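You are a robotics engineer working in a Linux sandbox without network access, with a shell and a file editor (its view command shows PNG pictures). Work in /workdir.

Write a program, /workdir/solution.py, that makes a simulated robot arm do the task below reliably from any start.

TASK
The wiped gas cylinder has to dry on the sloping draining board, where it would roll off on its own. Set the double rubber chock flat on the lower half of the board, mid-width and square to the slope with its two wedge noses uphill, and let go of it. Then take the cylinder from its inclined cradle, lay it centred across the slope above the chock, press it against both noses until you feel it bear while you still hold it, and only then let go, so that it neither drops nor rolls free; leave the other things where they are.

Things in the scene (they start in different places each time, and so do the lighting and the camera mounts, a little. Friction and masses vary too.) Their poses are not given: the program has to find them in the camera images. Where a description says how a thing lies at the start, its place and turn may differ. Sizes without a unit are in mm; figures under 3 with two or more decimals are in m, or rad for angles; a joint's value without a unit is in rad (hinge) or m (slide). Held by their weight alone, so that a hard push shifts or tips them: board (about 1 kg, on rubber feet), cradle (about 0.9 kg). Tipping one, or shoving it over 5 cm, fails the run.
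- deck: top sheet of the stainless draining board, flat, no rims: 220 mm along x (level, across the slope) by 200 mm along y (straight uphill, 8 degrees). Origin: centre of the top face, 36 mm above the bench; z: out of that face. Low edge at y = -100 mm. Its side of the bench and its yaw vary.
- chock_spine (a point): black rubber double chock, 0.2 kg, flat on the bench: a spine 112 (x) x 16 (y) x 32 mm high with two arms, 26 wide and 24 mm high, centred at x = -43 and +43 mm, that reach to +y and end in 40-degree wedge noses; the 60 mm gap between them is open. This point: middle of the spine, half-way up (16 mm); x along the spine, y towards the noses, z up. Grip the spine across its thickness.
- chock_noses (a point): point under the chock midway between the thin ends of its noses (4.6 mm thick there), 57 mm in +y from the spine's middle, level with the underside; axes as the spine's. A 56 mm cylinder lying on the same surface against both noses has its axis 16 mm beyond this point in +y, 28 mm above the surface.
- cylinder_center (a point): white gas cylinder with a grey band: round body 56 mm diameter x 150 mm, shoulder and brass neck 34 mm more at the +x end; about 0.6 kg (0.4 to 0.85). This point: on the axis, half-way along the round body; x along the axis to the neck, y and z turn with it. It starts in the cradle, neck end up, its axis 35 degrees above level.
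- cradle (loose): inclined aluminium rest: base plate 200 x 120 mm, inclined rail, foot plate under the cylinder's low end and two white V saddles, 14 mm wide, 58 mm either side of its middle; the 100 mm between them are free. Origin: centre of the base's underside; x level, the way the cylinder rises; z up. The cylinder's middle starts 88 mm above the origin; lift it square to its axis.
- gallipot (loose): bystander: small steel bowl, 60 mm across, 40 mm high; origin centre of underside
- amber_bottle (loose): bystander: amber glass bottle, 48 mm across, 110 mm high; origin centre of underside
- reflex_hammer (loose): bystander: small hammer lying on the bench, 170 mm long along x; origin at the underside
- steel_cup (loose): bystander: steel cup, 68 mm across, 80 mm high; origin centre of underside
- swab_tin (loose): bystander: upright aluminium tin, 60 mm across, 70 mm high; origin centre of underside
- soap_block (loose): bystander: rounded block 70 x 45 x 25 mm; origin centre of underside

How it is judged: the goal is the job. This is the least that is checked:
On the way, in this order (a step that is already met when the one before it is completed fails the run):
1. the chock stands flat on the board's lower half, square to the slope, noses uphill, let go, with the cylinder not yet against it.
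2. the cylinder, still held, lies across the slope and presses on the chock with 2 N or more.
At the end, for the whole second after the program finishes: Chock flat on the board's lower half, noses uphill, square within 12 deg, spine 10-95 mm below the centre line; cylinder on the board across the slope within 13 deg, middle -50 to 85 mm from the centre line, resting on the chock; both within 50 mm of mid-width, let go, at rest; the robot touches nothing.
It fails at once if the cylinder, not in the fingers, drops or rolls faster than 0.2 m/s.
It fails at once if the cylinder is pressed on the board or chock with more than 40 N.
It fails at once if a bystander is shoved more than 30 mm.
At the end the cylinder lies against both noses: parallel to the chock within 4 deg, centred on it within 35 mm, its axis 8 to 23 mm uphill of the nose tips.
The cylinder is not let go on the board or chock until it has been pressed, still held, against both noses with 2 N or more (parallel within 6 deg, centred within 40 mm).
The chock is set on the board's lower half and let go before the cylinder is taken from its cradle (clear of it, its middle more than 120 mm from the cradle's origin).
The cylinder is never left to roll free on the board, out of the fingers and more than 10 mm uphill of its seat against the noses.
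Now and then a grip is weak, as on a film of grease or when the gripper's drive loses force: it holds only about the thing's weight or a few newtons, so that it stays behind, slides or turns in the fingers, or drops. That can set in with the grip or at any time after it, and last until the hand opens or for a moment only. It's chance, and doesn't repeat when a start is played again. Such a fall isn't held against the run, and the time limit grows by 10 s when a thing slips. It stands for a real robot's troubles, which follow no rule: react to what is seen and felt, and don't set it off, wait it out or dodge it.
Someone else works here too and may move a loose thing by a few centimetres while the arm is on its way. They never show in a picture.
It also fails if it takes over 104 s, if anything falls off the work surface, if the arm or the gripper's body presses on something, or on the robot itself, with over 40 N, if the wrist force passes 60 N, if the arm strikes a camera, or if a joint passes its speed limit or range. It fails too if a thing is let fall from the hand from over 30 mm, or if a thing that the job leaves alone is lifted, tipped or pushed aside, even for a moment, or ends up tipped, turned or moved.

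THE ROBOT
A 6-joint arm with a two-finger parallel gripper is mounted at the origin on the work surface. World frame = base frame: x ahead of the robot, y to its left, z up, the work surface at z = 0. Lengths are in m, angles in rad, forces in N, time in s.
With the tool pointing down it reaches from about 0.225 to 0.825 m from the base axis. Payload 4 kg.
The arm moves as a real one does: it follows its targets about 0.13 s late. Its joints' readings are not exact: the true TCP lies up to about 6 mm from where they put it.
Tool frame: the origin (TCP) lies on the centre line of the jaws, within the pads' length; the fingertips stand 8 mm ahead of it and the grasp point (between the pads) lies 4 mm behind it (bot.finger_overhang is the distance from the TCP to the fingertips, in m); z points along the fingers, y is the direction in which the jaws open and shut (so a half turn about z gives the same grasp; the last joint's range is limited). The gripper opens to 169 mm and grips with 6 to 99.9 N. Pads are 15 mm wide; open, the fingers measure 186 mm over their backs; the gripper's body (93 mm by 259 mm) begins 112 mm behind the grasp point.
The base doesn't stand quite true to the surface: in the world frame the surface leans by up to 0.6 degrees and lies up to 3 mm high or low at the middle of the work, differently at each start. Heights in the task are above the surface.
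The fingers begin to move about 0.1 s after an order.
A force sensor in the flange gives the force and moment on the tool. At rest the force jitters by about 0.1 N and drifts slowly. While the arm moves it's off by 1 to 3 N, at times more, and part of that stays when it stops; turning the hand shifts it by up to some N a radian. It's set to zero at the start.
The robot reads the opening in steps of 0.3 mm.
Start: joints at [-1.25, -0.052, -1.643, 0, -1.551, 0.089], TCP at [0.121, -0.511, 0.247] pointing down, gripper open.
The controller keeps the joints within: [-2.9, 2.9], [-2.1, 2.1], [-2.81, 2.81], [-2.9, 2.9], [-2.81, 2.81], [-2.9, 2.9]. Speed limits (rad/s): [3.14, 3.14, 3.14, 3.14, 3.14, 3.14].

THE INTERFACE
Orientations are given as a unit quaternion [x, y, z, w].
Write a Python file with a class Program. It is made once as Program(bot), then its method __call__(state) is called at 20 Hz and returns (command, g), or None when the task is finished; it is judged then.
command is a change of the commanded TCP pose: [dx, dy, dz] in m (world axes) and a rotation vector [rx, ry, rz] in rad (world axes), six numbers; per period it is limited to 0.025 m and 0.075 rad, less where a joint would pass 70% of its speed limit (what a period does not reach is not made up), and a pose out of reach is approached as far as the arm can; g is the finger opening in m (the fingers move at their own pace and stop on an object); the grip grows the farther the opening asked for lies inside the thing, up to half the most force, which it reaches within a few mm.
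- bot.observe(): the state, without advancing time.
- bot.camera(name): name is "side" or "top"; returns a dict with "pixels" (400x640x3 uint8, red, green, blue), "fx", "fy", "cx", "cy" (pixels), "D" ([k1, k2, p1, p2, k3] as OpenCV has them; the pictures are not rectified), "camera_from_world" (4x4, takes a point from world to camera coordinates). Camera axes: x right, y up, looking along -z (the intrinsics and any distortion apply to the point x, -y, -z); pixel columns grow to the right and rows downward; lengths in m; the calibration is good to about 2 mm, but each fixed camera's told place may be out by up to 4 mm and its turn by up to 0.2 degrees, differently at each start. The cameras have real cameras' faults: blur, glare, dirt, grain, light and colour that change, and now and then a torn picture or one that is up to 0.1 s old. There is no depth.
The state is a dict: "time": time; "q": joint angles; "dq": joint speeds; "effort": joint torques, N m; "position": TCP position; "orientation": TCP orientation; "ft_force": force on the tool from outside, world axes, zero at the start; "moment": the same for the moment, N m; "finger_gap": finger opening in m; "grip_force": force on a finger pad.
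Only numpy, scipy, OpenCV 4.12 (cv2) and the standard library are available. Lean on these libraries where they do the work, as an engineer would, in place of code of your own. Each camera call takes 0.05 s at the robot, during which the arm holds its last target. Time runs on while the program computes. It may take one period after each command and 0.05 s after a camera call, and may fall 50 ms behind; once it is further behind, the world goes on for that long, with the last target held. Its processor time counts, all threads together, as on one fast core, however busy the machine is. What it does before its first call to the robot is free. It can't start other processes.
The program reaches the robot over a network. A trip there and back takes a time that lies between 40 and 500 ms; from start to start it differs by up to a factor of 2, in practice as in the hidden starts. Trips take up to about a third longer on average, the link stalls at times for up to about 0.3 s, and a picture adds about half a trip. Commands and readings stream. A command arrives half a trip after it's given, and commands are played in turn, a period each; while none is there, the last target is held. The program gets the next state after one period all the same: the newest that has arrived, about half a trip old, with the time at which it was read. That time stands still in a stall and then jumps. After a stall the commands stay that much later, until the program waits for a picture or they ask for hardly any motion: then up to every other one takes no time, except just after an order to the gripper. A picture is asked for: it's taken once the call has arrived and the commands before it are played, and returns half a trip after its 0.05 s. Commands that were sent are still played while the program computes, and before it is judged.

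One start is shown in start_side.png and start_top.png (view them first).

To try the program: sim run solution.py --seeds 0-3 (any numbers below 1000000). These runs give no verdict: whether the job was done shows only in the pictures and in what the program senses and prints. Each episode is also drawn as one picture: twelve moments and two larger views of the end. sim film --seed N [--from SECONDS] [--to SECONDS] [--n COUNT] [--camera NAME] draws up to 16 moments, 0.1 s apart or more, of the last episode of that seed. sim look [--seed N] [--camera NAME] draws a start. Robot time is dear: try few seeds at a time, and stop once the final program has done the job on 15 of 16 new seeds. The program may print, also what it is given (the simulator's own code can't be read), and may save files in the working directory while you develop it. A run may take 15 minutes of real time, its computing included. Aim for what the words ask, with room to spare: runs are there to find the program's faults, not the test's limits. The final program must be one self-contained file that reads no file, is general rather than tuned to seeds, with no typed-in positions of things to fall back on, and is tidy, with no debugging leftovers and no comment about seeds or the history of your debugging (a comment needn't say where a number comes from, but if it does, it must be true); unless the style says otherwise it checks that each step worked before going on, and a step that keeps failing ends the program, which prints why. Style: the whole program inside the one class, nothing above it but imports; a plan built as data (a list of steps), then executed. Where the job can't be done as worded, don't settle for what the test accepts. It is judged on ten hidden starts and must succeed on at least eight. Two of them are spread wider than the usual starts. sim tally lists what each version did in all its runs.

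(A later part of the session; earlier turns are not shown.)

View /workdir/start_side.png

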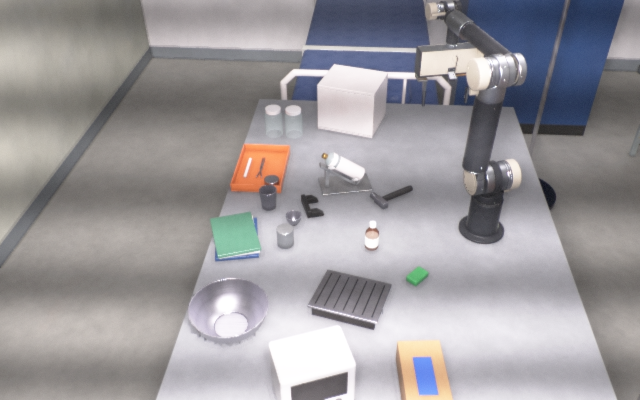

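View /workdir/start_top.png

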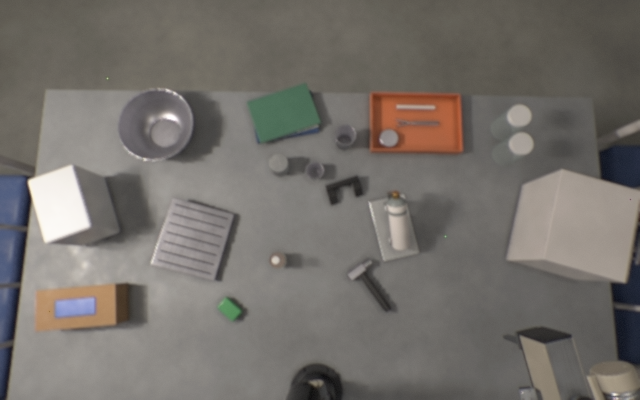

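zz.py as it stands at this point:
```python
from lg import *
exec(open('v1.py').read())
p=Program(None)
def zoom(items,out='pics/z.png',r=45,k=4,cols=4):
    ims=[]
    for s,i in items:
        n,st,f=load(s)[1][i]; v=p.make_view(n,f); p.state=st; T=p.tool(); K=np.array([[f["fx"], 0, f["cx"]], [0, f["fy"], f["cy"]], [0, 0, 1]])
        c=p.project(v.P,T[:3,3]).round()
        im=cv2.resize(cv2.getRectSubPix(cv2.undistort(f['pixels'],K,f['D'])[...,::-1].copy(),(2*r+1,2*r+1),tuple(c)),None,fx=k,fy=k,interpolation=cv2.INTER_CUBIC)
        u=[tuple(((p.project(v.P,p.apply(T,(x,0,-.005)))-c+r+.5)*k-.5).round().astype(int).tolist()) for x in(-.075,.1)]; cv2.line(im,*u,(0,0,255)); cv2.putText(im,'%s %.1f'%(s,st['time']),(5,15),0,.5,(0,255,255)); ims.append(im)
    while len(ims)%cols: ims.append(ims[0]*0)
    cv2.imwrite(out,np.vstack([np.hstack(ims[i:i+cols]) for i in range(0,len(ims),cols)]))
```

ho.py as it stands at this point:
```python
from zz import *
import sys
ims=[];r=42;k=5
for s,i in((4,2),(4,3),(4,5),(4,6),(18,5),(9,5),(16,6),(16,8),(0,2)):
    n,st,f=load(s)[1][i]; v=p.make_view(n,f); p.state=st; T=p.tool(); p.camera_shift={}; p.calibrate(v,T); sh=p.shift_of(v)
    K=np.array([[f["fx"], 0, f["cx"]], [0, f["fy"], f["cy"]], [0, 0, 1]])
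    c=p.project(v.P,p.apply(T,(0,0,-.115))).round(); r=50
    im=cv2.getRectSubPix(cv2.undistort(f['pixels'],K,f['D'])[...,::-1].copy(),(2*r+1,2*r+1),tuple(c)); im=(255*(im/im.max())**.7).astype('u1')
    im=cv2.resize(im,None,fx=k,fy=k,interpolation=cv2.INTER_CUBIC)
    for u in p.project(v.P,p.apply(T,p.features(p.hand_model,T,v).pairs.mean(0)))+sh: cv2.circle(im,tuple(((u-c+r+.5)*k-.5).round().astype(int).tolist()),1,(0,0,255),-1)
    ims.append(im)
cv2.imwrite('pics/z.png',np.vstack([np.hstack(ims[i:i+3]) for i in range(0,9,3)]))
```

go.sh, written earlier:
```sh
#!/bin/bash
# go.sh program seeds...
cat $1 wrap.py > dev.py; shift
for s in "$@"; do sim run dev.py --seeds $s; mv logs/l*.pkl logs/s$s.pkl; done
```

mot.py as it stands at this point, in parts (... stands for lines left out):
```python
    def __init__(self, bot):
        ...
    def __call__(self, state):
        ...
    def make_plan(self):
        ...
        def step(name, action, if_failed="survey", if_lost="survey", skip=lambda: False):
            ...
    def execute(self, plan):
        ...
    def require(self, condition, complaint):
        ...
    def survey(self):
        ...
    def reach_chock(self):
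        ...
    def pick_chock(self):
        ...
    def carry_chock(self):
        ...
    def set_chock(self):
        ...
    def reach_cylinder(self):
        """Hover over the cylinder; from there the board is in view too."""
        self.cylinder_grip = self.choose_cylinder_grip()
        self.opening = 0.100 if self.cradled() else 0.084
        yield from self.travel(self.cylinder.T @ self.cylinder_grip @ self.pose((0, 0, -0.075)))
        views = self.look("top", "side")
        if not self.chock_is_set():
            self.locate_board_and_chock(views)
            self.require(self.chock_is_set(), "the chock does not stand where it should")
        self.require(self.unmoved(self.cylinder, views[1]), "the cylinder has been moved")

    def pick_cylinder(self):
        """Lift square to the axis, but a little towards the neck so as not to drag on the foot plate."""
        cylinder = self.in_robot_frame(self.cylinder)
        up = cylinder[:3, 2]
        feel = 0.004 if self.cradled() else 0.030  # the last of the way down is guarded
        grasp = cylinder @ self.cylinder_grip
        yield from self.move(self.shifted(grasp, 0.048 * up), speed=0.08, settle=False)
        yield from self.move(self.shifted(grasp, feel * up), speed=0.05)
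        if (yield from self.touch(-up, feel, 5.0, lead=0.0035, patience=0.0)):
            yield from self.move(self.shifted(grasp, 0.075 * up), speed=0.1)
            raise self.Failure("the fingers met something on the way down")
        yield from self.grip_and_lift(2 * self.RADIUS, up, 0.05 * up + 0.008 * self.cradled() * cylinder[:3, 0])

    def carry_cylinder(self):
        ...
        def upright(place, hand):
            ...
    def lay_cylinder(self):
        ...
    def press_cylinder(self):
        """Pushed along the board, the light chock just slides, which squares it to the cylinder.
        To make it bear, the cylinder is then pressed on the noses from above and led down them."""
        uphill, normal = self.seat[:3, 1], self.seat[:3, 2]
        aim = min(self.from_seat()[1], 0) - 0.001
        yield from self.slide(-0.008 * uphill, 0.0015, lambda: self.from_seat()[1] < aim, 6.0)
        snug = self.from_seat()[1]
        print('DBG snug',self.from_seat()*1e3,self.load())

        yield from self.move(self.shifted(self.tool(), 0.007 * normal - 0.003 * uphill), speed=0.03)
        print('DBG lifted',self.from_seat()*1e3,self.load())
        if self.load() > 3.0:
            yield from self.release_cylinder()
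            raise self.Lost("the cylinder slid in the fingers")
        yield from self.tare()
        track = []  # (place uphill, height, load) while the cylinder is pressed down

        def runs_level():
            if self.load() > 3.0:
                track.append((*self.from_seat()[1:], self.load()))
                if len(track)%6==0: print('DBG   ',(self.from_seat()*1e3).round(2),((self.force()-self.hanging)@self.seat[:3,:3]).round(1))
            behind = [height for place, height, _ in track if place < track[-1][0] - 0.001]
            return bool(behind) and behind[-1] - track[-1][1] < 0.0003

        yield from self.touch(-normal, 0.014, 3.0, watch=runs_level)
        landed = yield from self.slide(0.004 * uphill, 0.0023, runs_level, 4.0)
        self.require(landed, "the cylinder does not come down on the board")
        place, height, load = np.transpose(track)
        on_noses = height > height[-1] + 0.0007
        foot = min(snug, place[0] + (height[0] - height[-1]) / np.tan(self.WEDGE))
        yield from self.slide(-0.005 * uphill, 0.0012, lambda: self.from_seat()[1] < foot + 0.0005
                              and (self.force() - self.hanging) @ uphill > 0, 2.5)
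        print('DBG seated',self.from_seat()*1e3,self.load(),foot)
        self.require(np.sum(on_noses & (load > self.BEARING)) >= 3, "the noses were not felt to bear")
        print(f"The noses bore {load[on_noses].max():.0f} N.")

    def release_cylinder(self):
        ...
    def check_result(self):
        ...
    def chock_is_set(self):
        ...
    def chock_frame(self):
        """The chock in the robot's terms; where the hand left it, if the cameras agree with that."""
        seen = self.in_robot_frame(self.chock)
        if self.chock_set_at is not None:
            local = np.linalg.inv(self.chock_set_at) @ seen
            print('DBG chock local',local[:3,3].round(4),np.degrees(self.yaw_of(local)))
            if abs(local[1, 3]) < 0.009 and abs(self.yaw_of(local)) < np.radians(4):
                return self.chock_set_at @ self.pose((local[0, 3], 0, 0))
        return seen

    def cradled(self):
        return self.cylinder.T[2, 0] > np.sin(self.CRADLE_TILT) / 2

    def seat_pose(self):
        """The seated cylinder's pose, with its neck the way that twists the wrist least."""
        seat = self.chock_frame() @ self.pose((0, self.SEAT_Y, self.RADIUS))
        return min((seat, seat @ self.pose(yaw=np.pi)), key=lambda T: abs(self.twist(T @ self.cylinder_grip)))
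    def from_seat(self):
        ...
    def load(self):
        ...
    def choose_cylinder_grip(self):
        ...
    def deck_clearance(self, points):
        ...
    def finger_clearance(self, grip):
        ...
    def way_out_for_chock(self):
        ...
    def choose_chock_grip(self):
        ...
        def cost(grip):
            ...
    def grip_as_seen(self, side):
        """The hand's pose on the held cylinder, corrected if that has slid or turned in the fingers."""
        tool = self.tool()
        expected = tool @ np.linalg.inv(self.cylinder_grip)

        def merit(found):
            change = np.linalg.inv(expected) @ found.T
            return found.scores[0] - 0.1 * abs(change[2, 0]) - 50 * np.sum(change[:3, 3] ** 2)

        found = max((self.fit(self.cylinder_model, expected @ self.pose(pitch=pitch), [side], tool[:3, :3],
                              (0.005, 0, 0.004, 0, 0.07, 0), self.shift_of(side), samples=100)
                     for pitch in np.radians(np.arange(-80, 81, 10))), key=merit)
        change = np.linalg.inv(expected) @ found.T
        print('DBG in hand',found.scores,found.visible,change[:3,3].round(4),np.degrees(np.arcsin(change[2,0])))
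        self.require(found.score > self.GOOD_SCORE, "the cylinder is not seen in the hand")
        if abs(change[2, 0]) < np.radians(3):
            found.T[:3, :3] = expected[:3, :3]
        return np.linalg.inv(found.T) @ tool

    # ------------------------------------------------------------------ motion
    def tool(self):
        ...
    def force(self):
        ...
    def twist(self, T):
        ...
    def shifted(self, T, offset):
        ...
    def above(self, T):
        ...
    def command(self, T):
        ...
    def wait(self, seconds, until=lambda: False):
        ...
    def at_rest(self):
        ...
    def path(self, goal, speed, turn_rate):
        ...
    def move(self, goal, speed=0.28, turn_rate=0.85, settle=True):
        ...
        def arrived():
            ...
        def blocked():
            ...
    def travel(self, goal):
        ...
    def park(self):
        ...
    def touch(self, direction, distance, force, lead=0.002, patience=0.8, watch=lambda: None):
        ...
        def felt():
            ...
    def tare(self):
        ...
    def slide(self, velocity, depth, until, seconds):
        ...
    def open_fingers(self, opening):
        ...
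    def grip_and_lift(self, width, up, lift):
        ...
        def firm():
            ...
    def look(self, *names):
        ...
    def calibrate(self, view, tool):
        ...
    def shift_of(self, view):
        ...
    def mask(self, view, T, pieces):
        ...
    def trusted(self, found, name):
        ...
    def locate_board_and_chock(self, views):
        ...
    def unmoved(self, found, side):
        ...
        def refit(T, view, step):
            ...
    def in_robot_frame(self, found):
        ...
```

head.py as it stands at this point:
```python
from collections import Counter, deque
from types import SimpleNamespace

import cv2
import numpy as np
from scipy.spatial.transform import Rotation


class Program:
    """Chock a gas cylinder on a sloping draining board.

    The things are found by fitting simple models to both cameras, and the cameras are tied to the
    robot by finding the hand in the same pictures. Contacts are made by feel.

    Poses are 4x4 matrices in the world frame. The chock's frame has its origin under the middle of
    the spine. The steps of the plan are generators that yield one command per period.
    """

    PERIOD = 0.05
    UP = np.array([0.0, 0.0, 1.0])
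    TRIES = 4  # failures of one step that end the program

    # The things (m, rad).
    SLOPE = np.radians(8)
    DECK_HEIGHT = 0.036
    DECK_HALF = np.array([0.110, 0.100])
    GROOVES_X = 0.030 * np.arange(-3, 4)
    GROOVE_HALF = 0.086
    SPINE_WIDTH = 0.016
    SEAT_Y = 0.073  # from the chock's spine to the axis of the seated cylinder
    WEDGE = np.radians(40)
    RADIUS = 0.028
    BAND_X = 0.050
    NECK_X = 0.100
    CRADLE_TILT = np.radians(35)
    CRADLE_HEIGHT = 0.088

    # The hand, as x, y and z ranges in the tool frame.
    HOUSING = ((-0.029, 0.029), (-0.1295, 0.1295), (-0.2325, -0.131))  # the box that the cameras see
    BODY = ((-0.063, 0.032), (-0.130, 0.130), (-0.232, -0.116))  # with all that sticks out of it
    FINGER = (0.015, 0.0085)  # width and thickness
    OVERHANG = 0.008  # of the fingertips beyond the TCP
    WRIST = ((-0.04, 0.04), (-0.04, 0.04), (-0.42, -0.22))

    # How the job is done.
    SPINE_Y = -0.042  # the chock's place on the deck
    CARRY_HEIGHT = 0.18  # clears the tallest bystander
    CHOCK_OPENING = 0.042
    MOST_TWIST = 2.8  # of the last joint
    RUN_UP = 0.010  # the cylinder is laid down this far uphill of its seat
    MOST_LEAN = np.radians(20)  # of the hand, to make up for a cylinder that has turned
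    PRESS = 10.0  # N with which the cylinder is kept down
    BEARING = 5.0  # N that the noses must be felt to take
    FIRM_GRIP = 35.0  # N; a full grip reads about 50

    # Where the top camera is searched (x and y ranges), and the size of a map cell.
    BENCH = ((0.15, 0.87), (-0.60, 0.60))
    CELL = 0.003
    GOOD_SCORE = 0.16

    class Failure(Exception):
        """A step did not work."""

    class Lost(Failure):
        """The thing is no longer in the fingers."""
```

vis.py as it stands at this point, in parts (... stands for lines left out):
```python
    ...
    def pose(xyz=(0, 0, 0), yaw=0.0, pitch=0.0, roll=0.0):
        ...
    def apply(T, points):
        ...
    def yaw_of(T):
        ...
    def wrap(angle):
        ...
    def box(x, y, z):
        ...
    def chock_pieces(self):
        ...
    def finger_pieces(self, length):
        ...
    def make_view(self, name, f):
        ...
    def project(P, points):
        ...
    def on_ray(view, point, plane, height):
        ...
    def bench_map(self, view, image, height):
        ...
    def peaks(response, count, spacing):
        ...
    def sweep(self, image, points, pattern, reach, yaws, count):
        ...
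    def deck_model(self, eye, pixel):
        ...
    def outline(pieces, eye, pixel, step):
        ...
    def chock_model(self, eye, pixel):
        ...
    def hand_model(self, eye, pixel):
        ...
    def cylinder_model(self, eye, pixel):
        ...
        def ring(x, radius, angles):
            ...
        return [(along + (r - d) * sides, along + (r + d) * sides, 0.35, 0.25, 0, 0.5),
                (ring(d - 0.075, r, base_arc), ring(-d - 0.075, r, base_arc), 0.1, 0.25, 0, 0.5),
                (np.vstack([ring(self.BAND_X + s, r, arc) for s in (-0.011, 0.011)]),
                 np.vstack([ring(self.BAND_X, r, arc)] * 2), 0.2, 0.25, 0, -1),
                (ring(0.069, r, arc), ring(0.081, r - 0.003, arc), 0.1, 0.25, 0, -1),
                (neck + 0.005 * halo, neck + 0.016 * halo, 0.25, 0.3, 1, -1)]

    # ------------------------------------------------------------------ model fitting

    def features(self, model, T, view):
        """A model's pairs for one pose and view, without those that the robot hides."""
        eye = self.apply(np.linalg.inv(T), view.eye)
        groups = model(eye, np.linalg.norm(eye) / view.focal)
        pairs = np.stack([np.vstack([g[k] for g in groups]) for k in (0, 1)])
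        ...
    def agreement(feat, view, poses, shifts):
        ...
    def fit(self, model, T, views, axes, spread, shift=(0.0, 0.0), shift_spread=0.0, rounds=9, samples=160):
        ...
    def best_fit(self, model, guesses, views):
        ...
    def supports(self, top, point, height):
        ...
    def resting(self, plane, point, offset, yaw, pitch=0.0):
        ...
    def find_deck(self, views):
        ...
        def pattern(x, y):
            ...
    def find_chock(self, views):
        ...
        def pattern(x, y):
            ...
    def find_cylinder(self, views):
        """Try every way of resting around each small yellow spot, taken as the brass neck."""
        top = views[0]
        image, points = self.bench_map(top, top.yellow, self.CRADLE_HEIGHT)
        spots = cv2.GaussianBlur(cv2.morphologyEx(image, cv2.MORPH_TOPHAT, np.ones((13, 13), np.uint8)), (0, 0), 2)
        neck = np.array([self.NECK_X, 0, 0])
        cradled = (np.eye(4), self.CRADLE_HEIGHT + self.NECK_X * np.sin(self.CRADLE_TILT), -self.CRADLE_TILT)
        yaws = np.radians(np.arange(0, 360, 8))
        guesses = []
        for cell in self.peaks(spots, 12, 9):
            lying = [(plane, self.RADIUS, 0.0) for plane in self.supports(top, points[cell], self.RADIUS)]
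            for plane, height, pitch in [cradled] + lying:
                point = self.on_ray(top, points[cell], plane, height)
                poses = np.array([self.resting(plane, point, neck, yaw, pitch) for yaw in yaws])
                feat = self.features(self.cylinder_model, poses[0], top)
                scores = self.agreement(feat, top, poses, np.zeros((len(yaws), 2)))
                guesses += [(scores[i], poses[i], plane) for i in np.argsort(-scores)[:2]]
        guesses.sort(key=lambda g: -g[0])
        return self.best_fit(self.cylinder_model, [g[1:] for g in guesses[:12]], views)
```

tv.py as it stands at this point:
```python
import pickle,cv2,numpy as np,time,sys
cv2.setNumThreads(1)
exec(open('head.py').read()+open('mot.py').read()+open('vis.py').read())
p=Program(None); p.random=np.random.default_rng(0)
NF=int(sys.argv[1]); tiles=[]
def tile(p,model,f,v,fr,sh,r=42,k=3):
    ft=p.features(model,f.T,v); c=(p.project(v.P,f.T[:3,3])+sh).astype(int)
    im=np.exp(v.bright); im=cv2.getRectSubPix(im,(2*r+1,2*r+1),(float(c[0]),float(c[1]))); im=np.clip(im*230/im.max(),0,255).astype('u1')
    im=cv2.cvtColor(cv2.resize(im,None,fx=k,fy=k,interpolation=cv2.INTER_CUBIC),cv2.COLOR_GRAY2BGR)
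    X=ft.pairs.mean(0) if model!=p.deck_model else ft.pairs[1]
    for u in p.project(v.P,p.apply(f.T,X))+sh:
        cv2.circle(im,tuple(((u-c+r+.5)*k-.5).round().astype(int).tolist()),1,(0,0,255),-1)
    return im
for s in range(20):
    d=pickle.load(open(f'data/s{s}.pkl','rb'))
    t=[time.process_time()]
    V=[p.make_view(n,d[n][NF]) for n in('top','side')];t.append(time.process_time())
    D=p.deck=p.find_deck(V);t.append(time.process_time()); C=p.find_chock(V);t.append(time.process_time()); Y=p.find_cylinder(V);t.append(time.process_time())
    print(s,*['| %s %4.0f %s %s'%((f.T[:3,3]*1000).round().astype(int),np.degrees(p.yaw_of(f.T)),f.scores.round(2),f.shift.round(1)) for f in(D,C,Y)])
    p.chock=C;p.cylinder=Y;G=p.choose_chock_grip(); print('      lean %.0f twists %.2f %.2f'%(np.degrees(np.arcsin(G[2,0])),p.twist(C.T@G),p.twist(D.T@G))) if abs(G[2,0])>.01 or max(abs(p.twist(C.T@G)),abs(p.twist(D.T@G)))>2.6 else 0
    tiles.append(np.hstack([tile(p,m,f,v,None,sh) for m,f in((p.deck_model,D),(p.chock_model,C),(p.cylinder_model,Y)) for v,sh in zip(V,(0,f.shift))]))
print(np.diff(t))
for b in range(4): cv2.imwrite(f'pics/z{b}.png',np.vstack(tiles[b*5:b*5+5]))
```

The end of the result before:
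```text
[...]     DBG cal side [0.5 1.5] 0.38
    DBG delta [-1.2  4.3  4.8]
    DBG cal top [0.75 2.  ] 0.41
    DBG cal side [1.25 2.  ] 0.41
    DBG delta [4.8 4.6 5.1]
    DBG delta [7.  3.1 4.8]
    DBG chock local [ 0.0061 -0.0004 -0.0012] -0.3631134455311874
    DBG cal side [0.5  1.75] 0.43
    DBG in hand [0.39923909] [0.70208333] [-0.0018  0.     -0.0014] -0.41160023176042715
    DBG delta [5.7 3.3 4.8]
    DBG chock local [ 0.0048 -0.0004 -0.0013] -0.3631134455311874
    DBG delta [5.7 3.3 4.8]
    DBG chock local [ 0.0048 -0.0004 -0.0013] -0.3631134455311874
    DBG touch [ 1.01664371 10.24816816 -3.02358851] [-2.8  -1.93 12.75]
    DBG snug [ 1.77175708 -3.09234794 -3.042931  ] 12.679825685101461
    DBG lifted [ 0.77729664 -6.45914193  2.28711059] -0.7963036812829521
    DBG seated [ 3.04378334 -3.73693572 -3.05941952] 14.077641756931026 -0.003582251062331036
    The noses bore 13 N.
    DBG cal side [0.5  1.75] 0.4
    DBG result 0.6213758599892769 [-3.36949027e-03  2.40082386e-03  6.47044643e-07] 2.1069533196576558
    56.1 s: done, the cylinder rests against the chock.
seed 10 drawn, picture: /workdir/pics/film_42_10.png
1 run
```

```bash
cd /workdir; cat > ho.py <<'E'
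from zz import *
ims=[];k=8
for s,i in((7,2),(7,3),(7,6),(5,2),(5,3),(5,6)):
    n,st,f=load(s)[1][i]; v=p.make_view(n,f); p.state=st; T=p.tool(); p.camera_shift={}; p.calibrate(v,T); sh=p.shift_of(v)
    K=np.array([[f["fx"], 0, f["cx"]], [0, f["fy"], f["cy"]], [0, 0, 1]])
    c=p.project(v.P,p.apply(T,(0,0,-.09))).round(); r=35
    im=cv2.getRectSubPix(cv2.undistort(f['pixels'],K,f['D'])[...,::-1].copy(),(2*r+1,2*r+1),tuple(c)); im=(255*(im/im.max())**.7).astype('u1')
    im=cv2.resize(im,None,fx=k,fy=k,interpolation=cv2.INTER_CUBIC)
    def dr(X,col):
      for u in p.project(v.P,p.apply(T,X))+sh: cv2.circle(im,tuple(((u-c+r+.5)*k-.5).round().astype(int).tolist()),1,col,-1)
    dr(p.features(p.hand_model,T,v).pairs.mean(0),(0,0,255))
    if i==6:
        G=np.linalg.inv(p.pose((.003,0,-.005),roll=np.pi)); dr(p.apply(G,p.features(p.cylinder_model,T@G,v).pairs.mean(0)),(255,0,0))
    if i==3:
        G=min((np.linalg.inv(p.pose((0,0,.02),y,roll=np.pi)) for y in(0,np.pi)),key=lambda G:-(T@G)[1,1]); dr(p.apply(G,p.features(p.chock_model,T@G,v).pairs.mean(0)),(0,255,0))
    ims.append(im)
cv2.imwrite('pics/z.png',np.vstack([np.hstack(ims[i:i+3]) for i in range(0,6,3)]))
E
python3 ho.py
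```

View /workdir/pics/z.png

```text
DBG cal side [-0.5  -0.75] 0.47
DBG cal side [-1.  -0.5] 0.45
DBG cal side [-1.   -0.75] 0.44
DBG cal side [ 0.25 -0.25] 0.47
DBG cal side [0.25 0.75] 0.52
DBG cal side [0.25 0.5 ] 0.5
```

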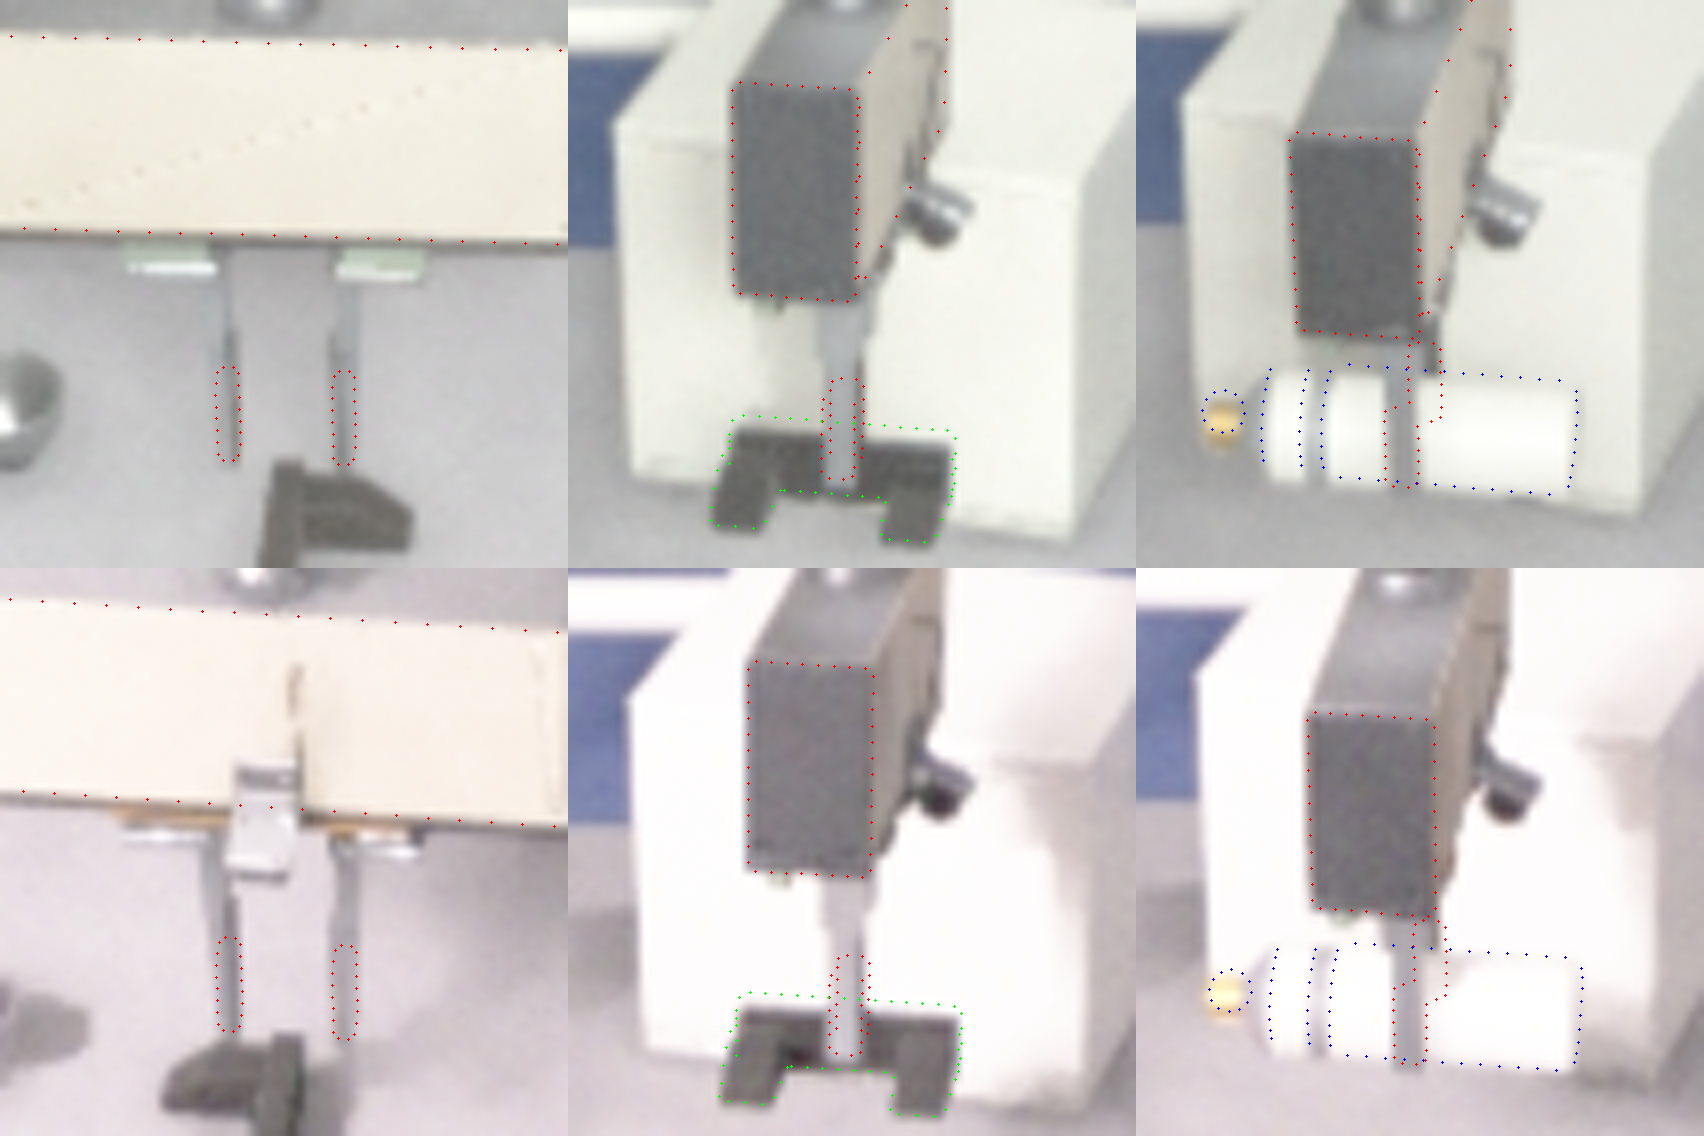

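```bash
cd /workdir; python3 - <<'E'
s=open('mot.py').read()
s=s.replace('''            found.T[:3, :3] = expected[:3, :3]
''','''            found.T[:3, :3] = expected[:3, :3]
        if np.linalg.norm(change[:3, 3]) < 0.008:
            found.T[:3, 3] = expected[:3, 3]
''').replace("abs(local[1, 3]) < 0.009","abs(local[1, 3]) < 0.012").replace("0.007 * normal - 0.003 * uphill","0.008 * normal - 0.004 * uphill")
open('mot.py','w').write(s)
s=open('head.py').read()
s=s.replace("(-0.2325, -0.131))","(-0.2375, -0.136))").replace("(-0.232, -0.116)","(-0.238, -0.116)")
open('head.py','w').write(s)
E
cat head.py mot.py vis.py > v1.py; ./go.sh v1.py 7 11 13 15 > out.txt; grep -v 'unmoved\|DBG    \|DBG board\|DBG cyl\|DBG chock \[\|delta\|drawn\|1 run' out.txt
```

```text
seed 7: ran (59.98 s, 1.12 s of it while the program computed)
  peaks (forces smoothed over 0.04 s; joint_speed as a share of its limit): {'wrist_N': 16.36, 'joint_speed': 0.48}
  printed:
    DBG cal side [-0.5  0. ] 0.49
    DBG surface 6.094875776487906 -0.3749323386420443
    DBG cal side [-1.  0.] 0.46
    DBG cal top [0. 2.] 0.4
    DBG cal side [-0.75  0.25] 0.51
    DBG chock local [0.0025 0.0051 0.0019] -1.2252972599098857
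    DBG cal side [-1.   -0.25] 0.44
    DBG in hand [0.40368571] [0.88333333] [ 0.001   0.     -0.0052] -1.015293485228601
    DBG chock local [0.0019 0.0056 0.0015] -1.2252972599098857
    DBG chock local [0.0019 0.0056 0.0015] -1.2252972599098857
    DBG touch [-0.14532132  8.83967264 -0.86751666] [-1.47  0.05 11.58]
    DBG snug [-0.39824902 -3.09317567 -0.99248178] 13.532639984908641
    DBG lifted [-0.71473524 -6.37732548  5.32320694] 0.38450426148129874
    DBG seated [-1.06958594 -4.85613166 -0.99894627] 12.346679955853103 -0.003995981371341502
    The noses bore 13 N.
    DBG cal side [-1.   0.5] 0.4
    DBG result 0.5957189622979562 [-9.46402171e-04  2.07591800e-03  1.87188814e-06] 3.5876741554473517
    58.5 s: done, the cylinder rests against the chock.
seed 11: ran (76.25 s, 1.03 s of it while the program computed)
  peaks (forces smoothed over 0.04 s; joint_speed as a share of its limit): {'wrist_N': 20.95, 'joint_speed': 0.4}
  printed:
    DBG cal side [-1.   -0.25] 0.44
    DBG surface 2.626008271973797 -2.4879965066089644
    16.4 s: 'pick up the chock' failed: no firm grip (50 N at 15 mm)
    DBG cal side [-1.   -0.25] 0.45
    DBG surface 0.5431818628140773 -0.38204278816914167
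    DBG cal side [-1.75  0.5 ] 0.3
    DBG cal top [0.25 2.75] 0.21
    DBG cal side [-0.75  1.  ] 0.53
    DBG chock local [-0.0058 -0.0033 -0.0007] 0.16945067096612526
    DBG cal side [-0.75  0.75] 0.32
    DBG in hand [0.37205052] [0.68541667] [0.0051 0.     0.0023] 0.5894349433022305
    DBG chock local [-0.0061 -0.0026 -0.0009] 0.16945067096612526
    DBG chock local [-0.0061 -0.0026 -0.0009] 0.16945067096612526
    DBG touch [ 0.01680756 11.62681385 -1.2843556 ] [-2.23 -2.29 11.2 ]
    DBG snug [ 0.07831944 -3.60321786 -1.28401459] 12.760725270558355
    DBG lifted [ 0.35028035 -8.45098095  6.23737748] -0.4848921694226843
    DBG seated [ 1.39040379 -4.2861836  -1.30217703] 16.88747497081409 -0.0038192492182978093
    The noses bore 12 N.
    DBG cal side [-0.75  0.75] 0.31
    DBG result 0.5903531565176319 [ 3.46528250e-03 -1.83369399e-03 -5.03990871e-07] 1.2071803952209108
    74.7 s: done, the cylinder rests against the chock.
seed 13: ran (62.6 s, 1.45 s of it while the program computed)
  peaks (forces smoothed over 0.04 s; joint_speed as a share of its limit): {'wrist_N': 19.21, 'joint_speed': 0.45}; upsets: ['chock was moved 32 mm at 3.1 s']
  printed:
    DBG cal side [1.25 1.5 ] 0.49
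    5.2 s: 'reach for the chock' failed: the chock has been moved
    DBG cal side [1.5 2. ] 0.48
    DBG surface 0.19175933483836852 3.7561514021878826
    DBG cal side [1.  2.5] 0.37
    DBG cal top [-0.5  0. ] 0.46
    DBG cal side [1.25 0.75] 0.59
    DBG chock local [-0.0018  0.0019  0.0004] -1.1873244812889043
    DBG cal side [1.75 1.  ] 0.37
    DBG in hand [0.42882704] [0.825] [0.0036 0.     0.0003] -1.2941487684640616
    DBG chock local [-0.0007  0.0017  0.0005] -1.1873244812889043
    DBG chock local [-0.0007  0.0017  0.0005] -1.1873244812889043
    DBG touch [ 0.35958642  9.38259568 -0.91123172] [-0.12 -0.65 10.91]
    DBG snug [ 0.0180349  -2.73966334 -0.95409707] 15.149004516476516
    DBG lifted [-1.13384032 -8.43675838  5.1310164 ] -0.63539454595359
    DBG seated [-0.16361885 -3.77817184 -0.89969414] 9.416782479163587 -0.0033373686748259766
    The noses bore 16 N.
    DBG cal side [1.5 1. ] 0.36
    DBG result 0.6149251644011433 [ 1.15007470e-03 -1.03070464e-03  6.16770627e-07] 4.828082738828196
    61.1 s: done, the cylinder rests against the chock.
seed 15: ran (57.4 s, 1.14 s of it while the program computed)
  peaks (forces smoothed over 0.04 s; joint_speed as a share of its limit): {'wrist_N': 16.22, 'joint_speed': 0.52}
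  printed:
    DBG cal side [1.75 0.5 ] 0.27
    DBG surface 2.05003909215639 -1.353195230039346
    DBG cal side [1.25 1.75] 0.35
    DBG cal top [-1.    0.75] 0.43
    DBG cal side [2. 2.] 0.54
    DBG chock local [ 0.0018 -0.0055 -0.0023] -0.4629058391494138
    DBG cal side [2.   1.25] 0.35
    DBG in hand [0.31099714] [0.67291667] [ 0.001   0.     -0.0015] 2.359821747006921
    DBG chock local [ 0.0015 -0.0045 -0.0029] -0.4629058391494138
    DBG chock local [ 0.0015 -0.0045 -0.0029] -0.4629058391494138
    DBG touch [ 0.95740987 10.47493129  2.02100189] [-2.62 -2.07 11.53]
    DBG snug [ 1.30454827 -3.8355256   1.90512424] 11.333450866688223
    DBG lifted [ 0.94004305 -7.94329778  8.85312254] 0.04295245775417946
    DBG seated [ 2.37274282 -4.84483904  1.86554635] 13.539079157144306 -0.00405610810710658
    The noses bore 16 N.
    DBG cal side [2. 2.] 0.35
    DBG result 0.645424322149974 [ 2.64661306e-03 -6.66267133e-03  7.06489391e-08] 0.7927641414462456
    55.9 s: done, the cylinder rests against the chock.
```

```bash
cd /workdir; python3 -c "
from zz import *
plot(11,6,26)"; grep drawn out.txt
```

View /workdir/pics/p.png

View /workdir/pics/film_45_13.png

```text
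seed 7 drawn, picture: /workdir/pics/film_43_7.png
seed 11 drawn, picture: /workdir/pics/film_44_11.png
seed 13 drawn, picture: /workdir/pics/film_45_13.png
seed 15 drawn, picture: /workdir/pics/film_46_15.png
```

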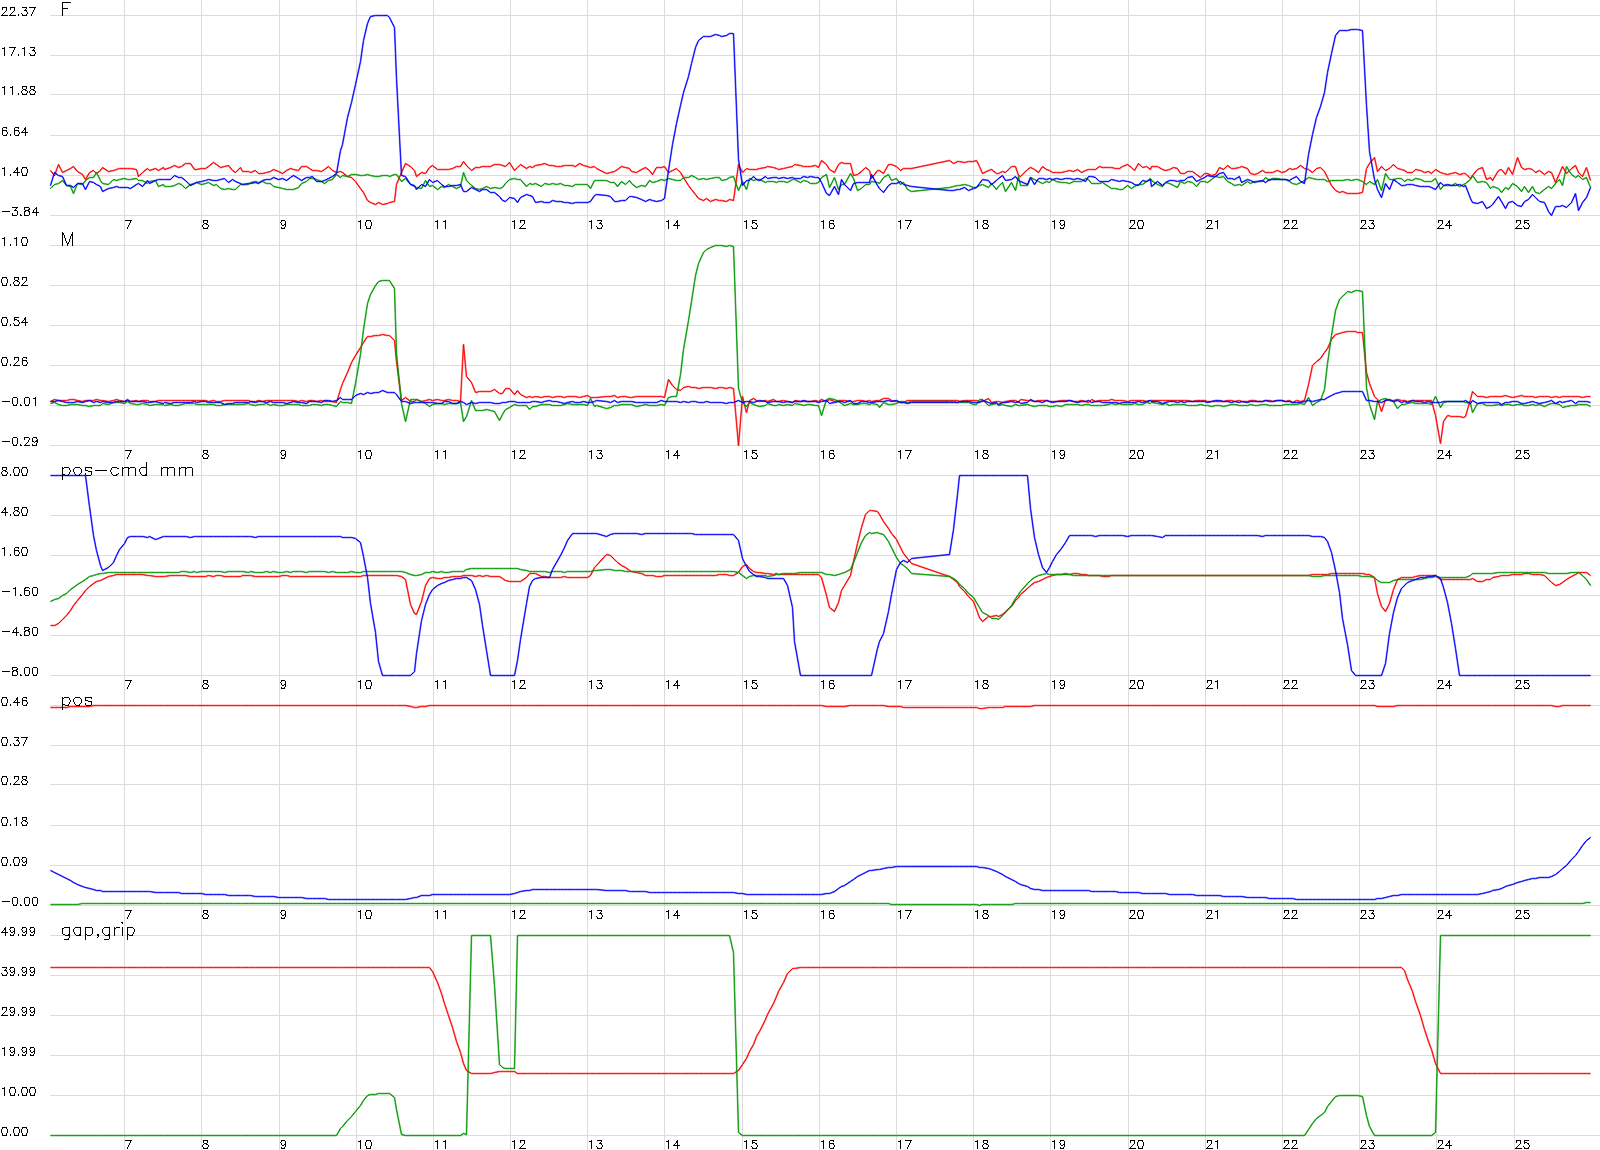

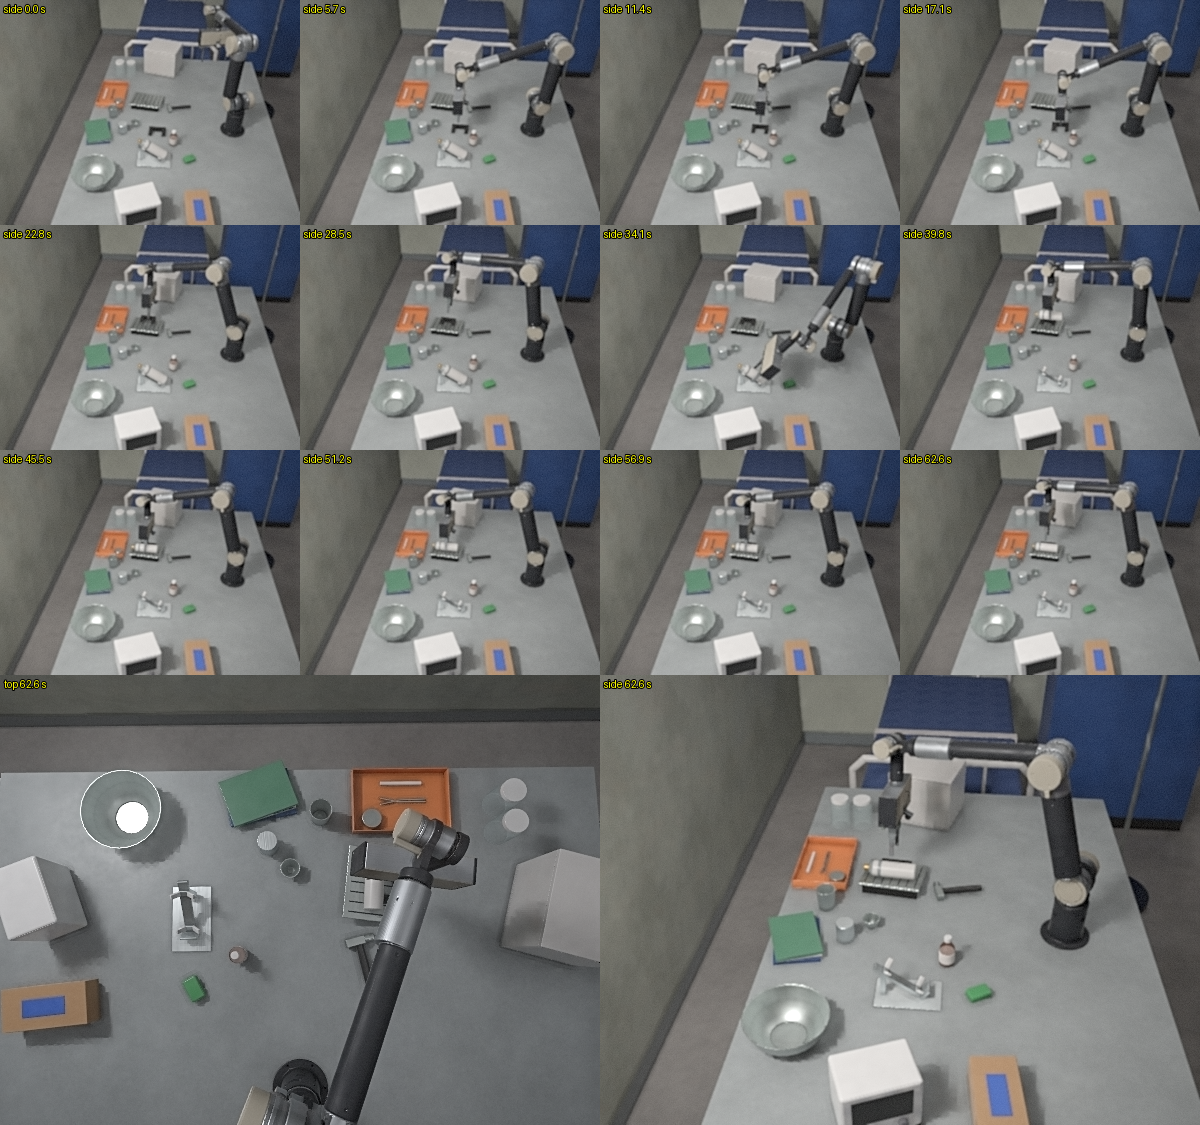

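```bash
cd /workdir; python3 - <<'E'
s=open('vis.py').read()
s=s.replace('''    # ------------------------------------------------------------------ model fitting''','''    def cradled_model(self, eye, pixel):
        """The cylinder together with the cradle's base plate, whose long edges sharpen the yaw."""
        cradle = np.linalg.inv(self.pose((0, 0, self.CRADLE_HEIGHT), pitch=-self.CRADLE_TILT))
        plate = self.outline([self.apply(cradle, self.box(*self.PLATE))], eye, pixel, 3)
        return self.cylinder_model(eye, pixel) + [(*plate, 0.8, 0.2, 0, 1)]

    # ------------------------------------------------------------------ model fitting''')
s=s.replace('''        return self.best_fit(self.cylinder_model, [g[1:] for g in guesses[:12]], views)
''','''        found = self.best_fit(self.cylinder_model, [g[1:] for g in guesses[:12]], views)
        if self.inclined(found.T):
            found = self.best_fit(self.cradled_model, [(self.pose(found.T[:3, 3], self.yaw_of(found.T) + turn, -self.CRADLE_TILT),
                                                        found.plane) for turn in (-0.06, -0.03, 0, 0.03, 0.06)], views)
        return found
''')
open('vis.py','w').write(s)
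s=open('mot.py').read()
s=s.replace('''    def cradled(self):
        return self.cylinder.T[2, 0] >''','''    def inclined(self, cylinder):
        return cylinder[2, 0] >''').replace("self.cradled()","self.inclined(self.cylinder.T)")
open('mot.py','w').write(s)
s=open('head.py').read()
s=s.replace("    CRADLE_HEIGHT = 0.088\n","    CRADLE_HEIGHT = 0.088\n    PLATE = ((-0.100, 0.100), (-0.060, 0.060), (0.0, 0.006))  # the cradle's base\n")
open('head.py','w').write(s)
s=open('tv.py').read().replace("(p.cylinder_model,Y)","(Y.model,Y)")
open('tv.py','w').write(s)
E
OMP_NUM_THREADS=1 python3 tv.py 0 > tvn.txt; paste <(grep '|' tv0.txt | cut -d'|' -f1,4) <(grep '|' tvn.txt| cut -d'|' -f4) <(grep '|' tvn.txt| cut -d'|' -f2| sed 's/.*\] \[/[/'); tail -1 tvn.txt; grep lean tvn.txt; python3 -c "
import cv2,numpy as np
cv2.imwrite('pics/z.png',np.hstack([cv2.imread(f'pics/z{b}.png')[:,1020:] for b in(0,1,2)]))"
```

View /workdir/pics/z.png

```text
0 | [556 405  88]   -3 [0.38 0.47] [-0.5 -1.1]	 [556 408  88]   -4 [0.65 0.74] [-0.2 -1. ]	[ 0.1 -1. ] 
1 | [ 552 -281   88]   23 [0.39 0.51] [2. 1.]	 [ 552 -280   88]   22 [0.8  0.76] [1.5 0.8]	[ 2.7 -0.3] 
2 | [ 625 -276   88]    3 [0.48 0.59] [-1.7  1.6]	 [ 625 -275   88]    3 [0.87 0.88] [-1.6  1.7]	[-1.6  1.2] 
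3 | [511 258  88]  -28 [0.39 0.59] [ 0.8 -1. ]	 [512 258  88]  -28 [0.74 0.88] [ 1.  -0.6]	[ 0.3 -0.7] 
4 | [ 559 -322   88]  -28 [0.4  0.52] [-1.5  0.5]	 [ 560 -322   88]  -29 [0.82 0.76] [-2.2  1.7]	[-0.7  0.9] 
5 | [545 374  88]  -10 [0.33 0.49] [-0.  -0.5]	 [546 372  88]   -9 [0.67 0.7 ] [ 0.2 -0.7]	[-1.1  1.2] 
6 | [ 546 -286   88]  -12 [0.46 0.56] [ 0.2 -0.6]	 [ 546 -286   88]  -12 [0.82 0.88] [ 0.  -0.2]	[-1.  -0.7] 
7 | [488 295  88]   -3 [0.4  0.51] [-1.2 -1.8]	 [488 290  88]    1 [0.77 0.75] [-1.9 -0.8]	[-1.3  0.2] 
8 | [ 562 -288   88]    7 [0.44 0.55] [ 1.2 -1.2]	 [ 562 -287   88]    6 [0.84 0.87] [ 1.  -0.9]	[ 1.5 -1.2] 
9 | [496 152  88]   -8 [0.31 0.58] [0.3 2.9]	 [496 152  88]   -8 [0.6  0.86] [0.5 2.7]	[-0.1  2.7] 
10 | [ 474 -366   88]   14 [0.47 0.49] [0.3 1.9]	 [ 474 -365   88]   14 [0.84 0.69] [0.3 2.1]	[0.7 2. ] 
11 | [ 495 -350   88]  -38 [0.36 0.51] [-1.7 -0.1]	 [ 493 -352   88]  -38 [0.61 0.77] [-2.2  0.8]	[-2.6  0.7] 
12 | [647 259  88]  -35 [0.37 0.51] [-0.7 -1. ]	 [648 258  88]  -34 [0.75 0.9 ] [-0.8 -0.8]	[-1.7 -0.7] 
13 | [504 334  88]   -4 [0.31 0.5 ] [ 2.4 -1.2]	 [505 329  88]    1 [0.64 0.82] [ 2.2 -1.1]	[1.6 0. ] 
14 | [477 211  88]  -14 [0.36 0.6 ] [-1.6 -0.6]	 [477 211  88]  -14 [0.7  0.94] [-1.7 -0.9]	[-1.3 -1. ] 
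15 | [ 495 -328   88]   10 [0.4  0.54] [1.2 1.4]	 [ 494 -326   88]   10 [0.76 0.73] [0.9 1.6]	[ 1.1 -0. ] 
16 | [526 319  88]   -3 [0.35 0.52] [-2.1 -1.2]	 [526 314  88]    1 [0.67 0.73] [-2.3  0. ]	[-2.5 -1.4] 
17 | [ 592 -284   88]   21 [0.49 0.54] [-1.5 -1.9]	 [ 592 -283   88]   21 [0.83 0.8 ] [-1.7 -1.9]	[-1.7 -2.9] 
18 | [520 261  88]   -8 [0.33 0.54] [0.2 1.3]	 [521 260  88]   -7 [0.63 0.79] [0.  1.3]	[0.2 1. ] 
19 | [569 221  88]  -34 [0.44 0.47] [-0.2 -2.4]	 [565 214  88]  -28 [0.81 0.81] [-1.4 -2.3]	[-1.3 -1.1] 
[0.01837787 0.2102909  0.15143547 0.23679253]
      lean 0 twists 0.40 2.66
```

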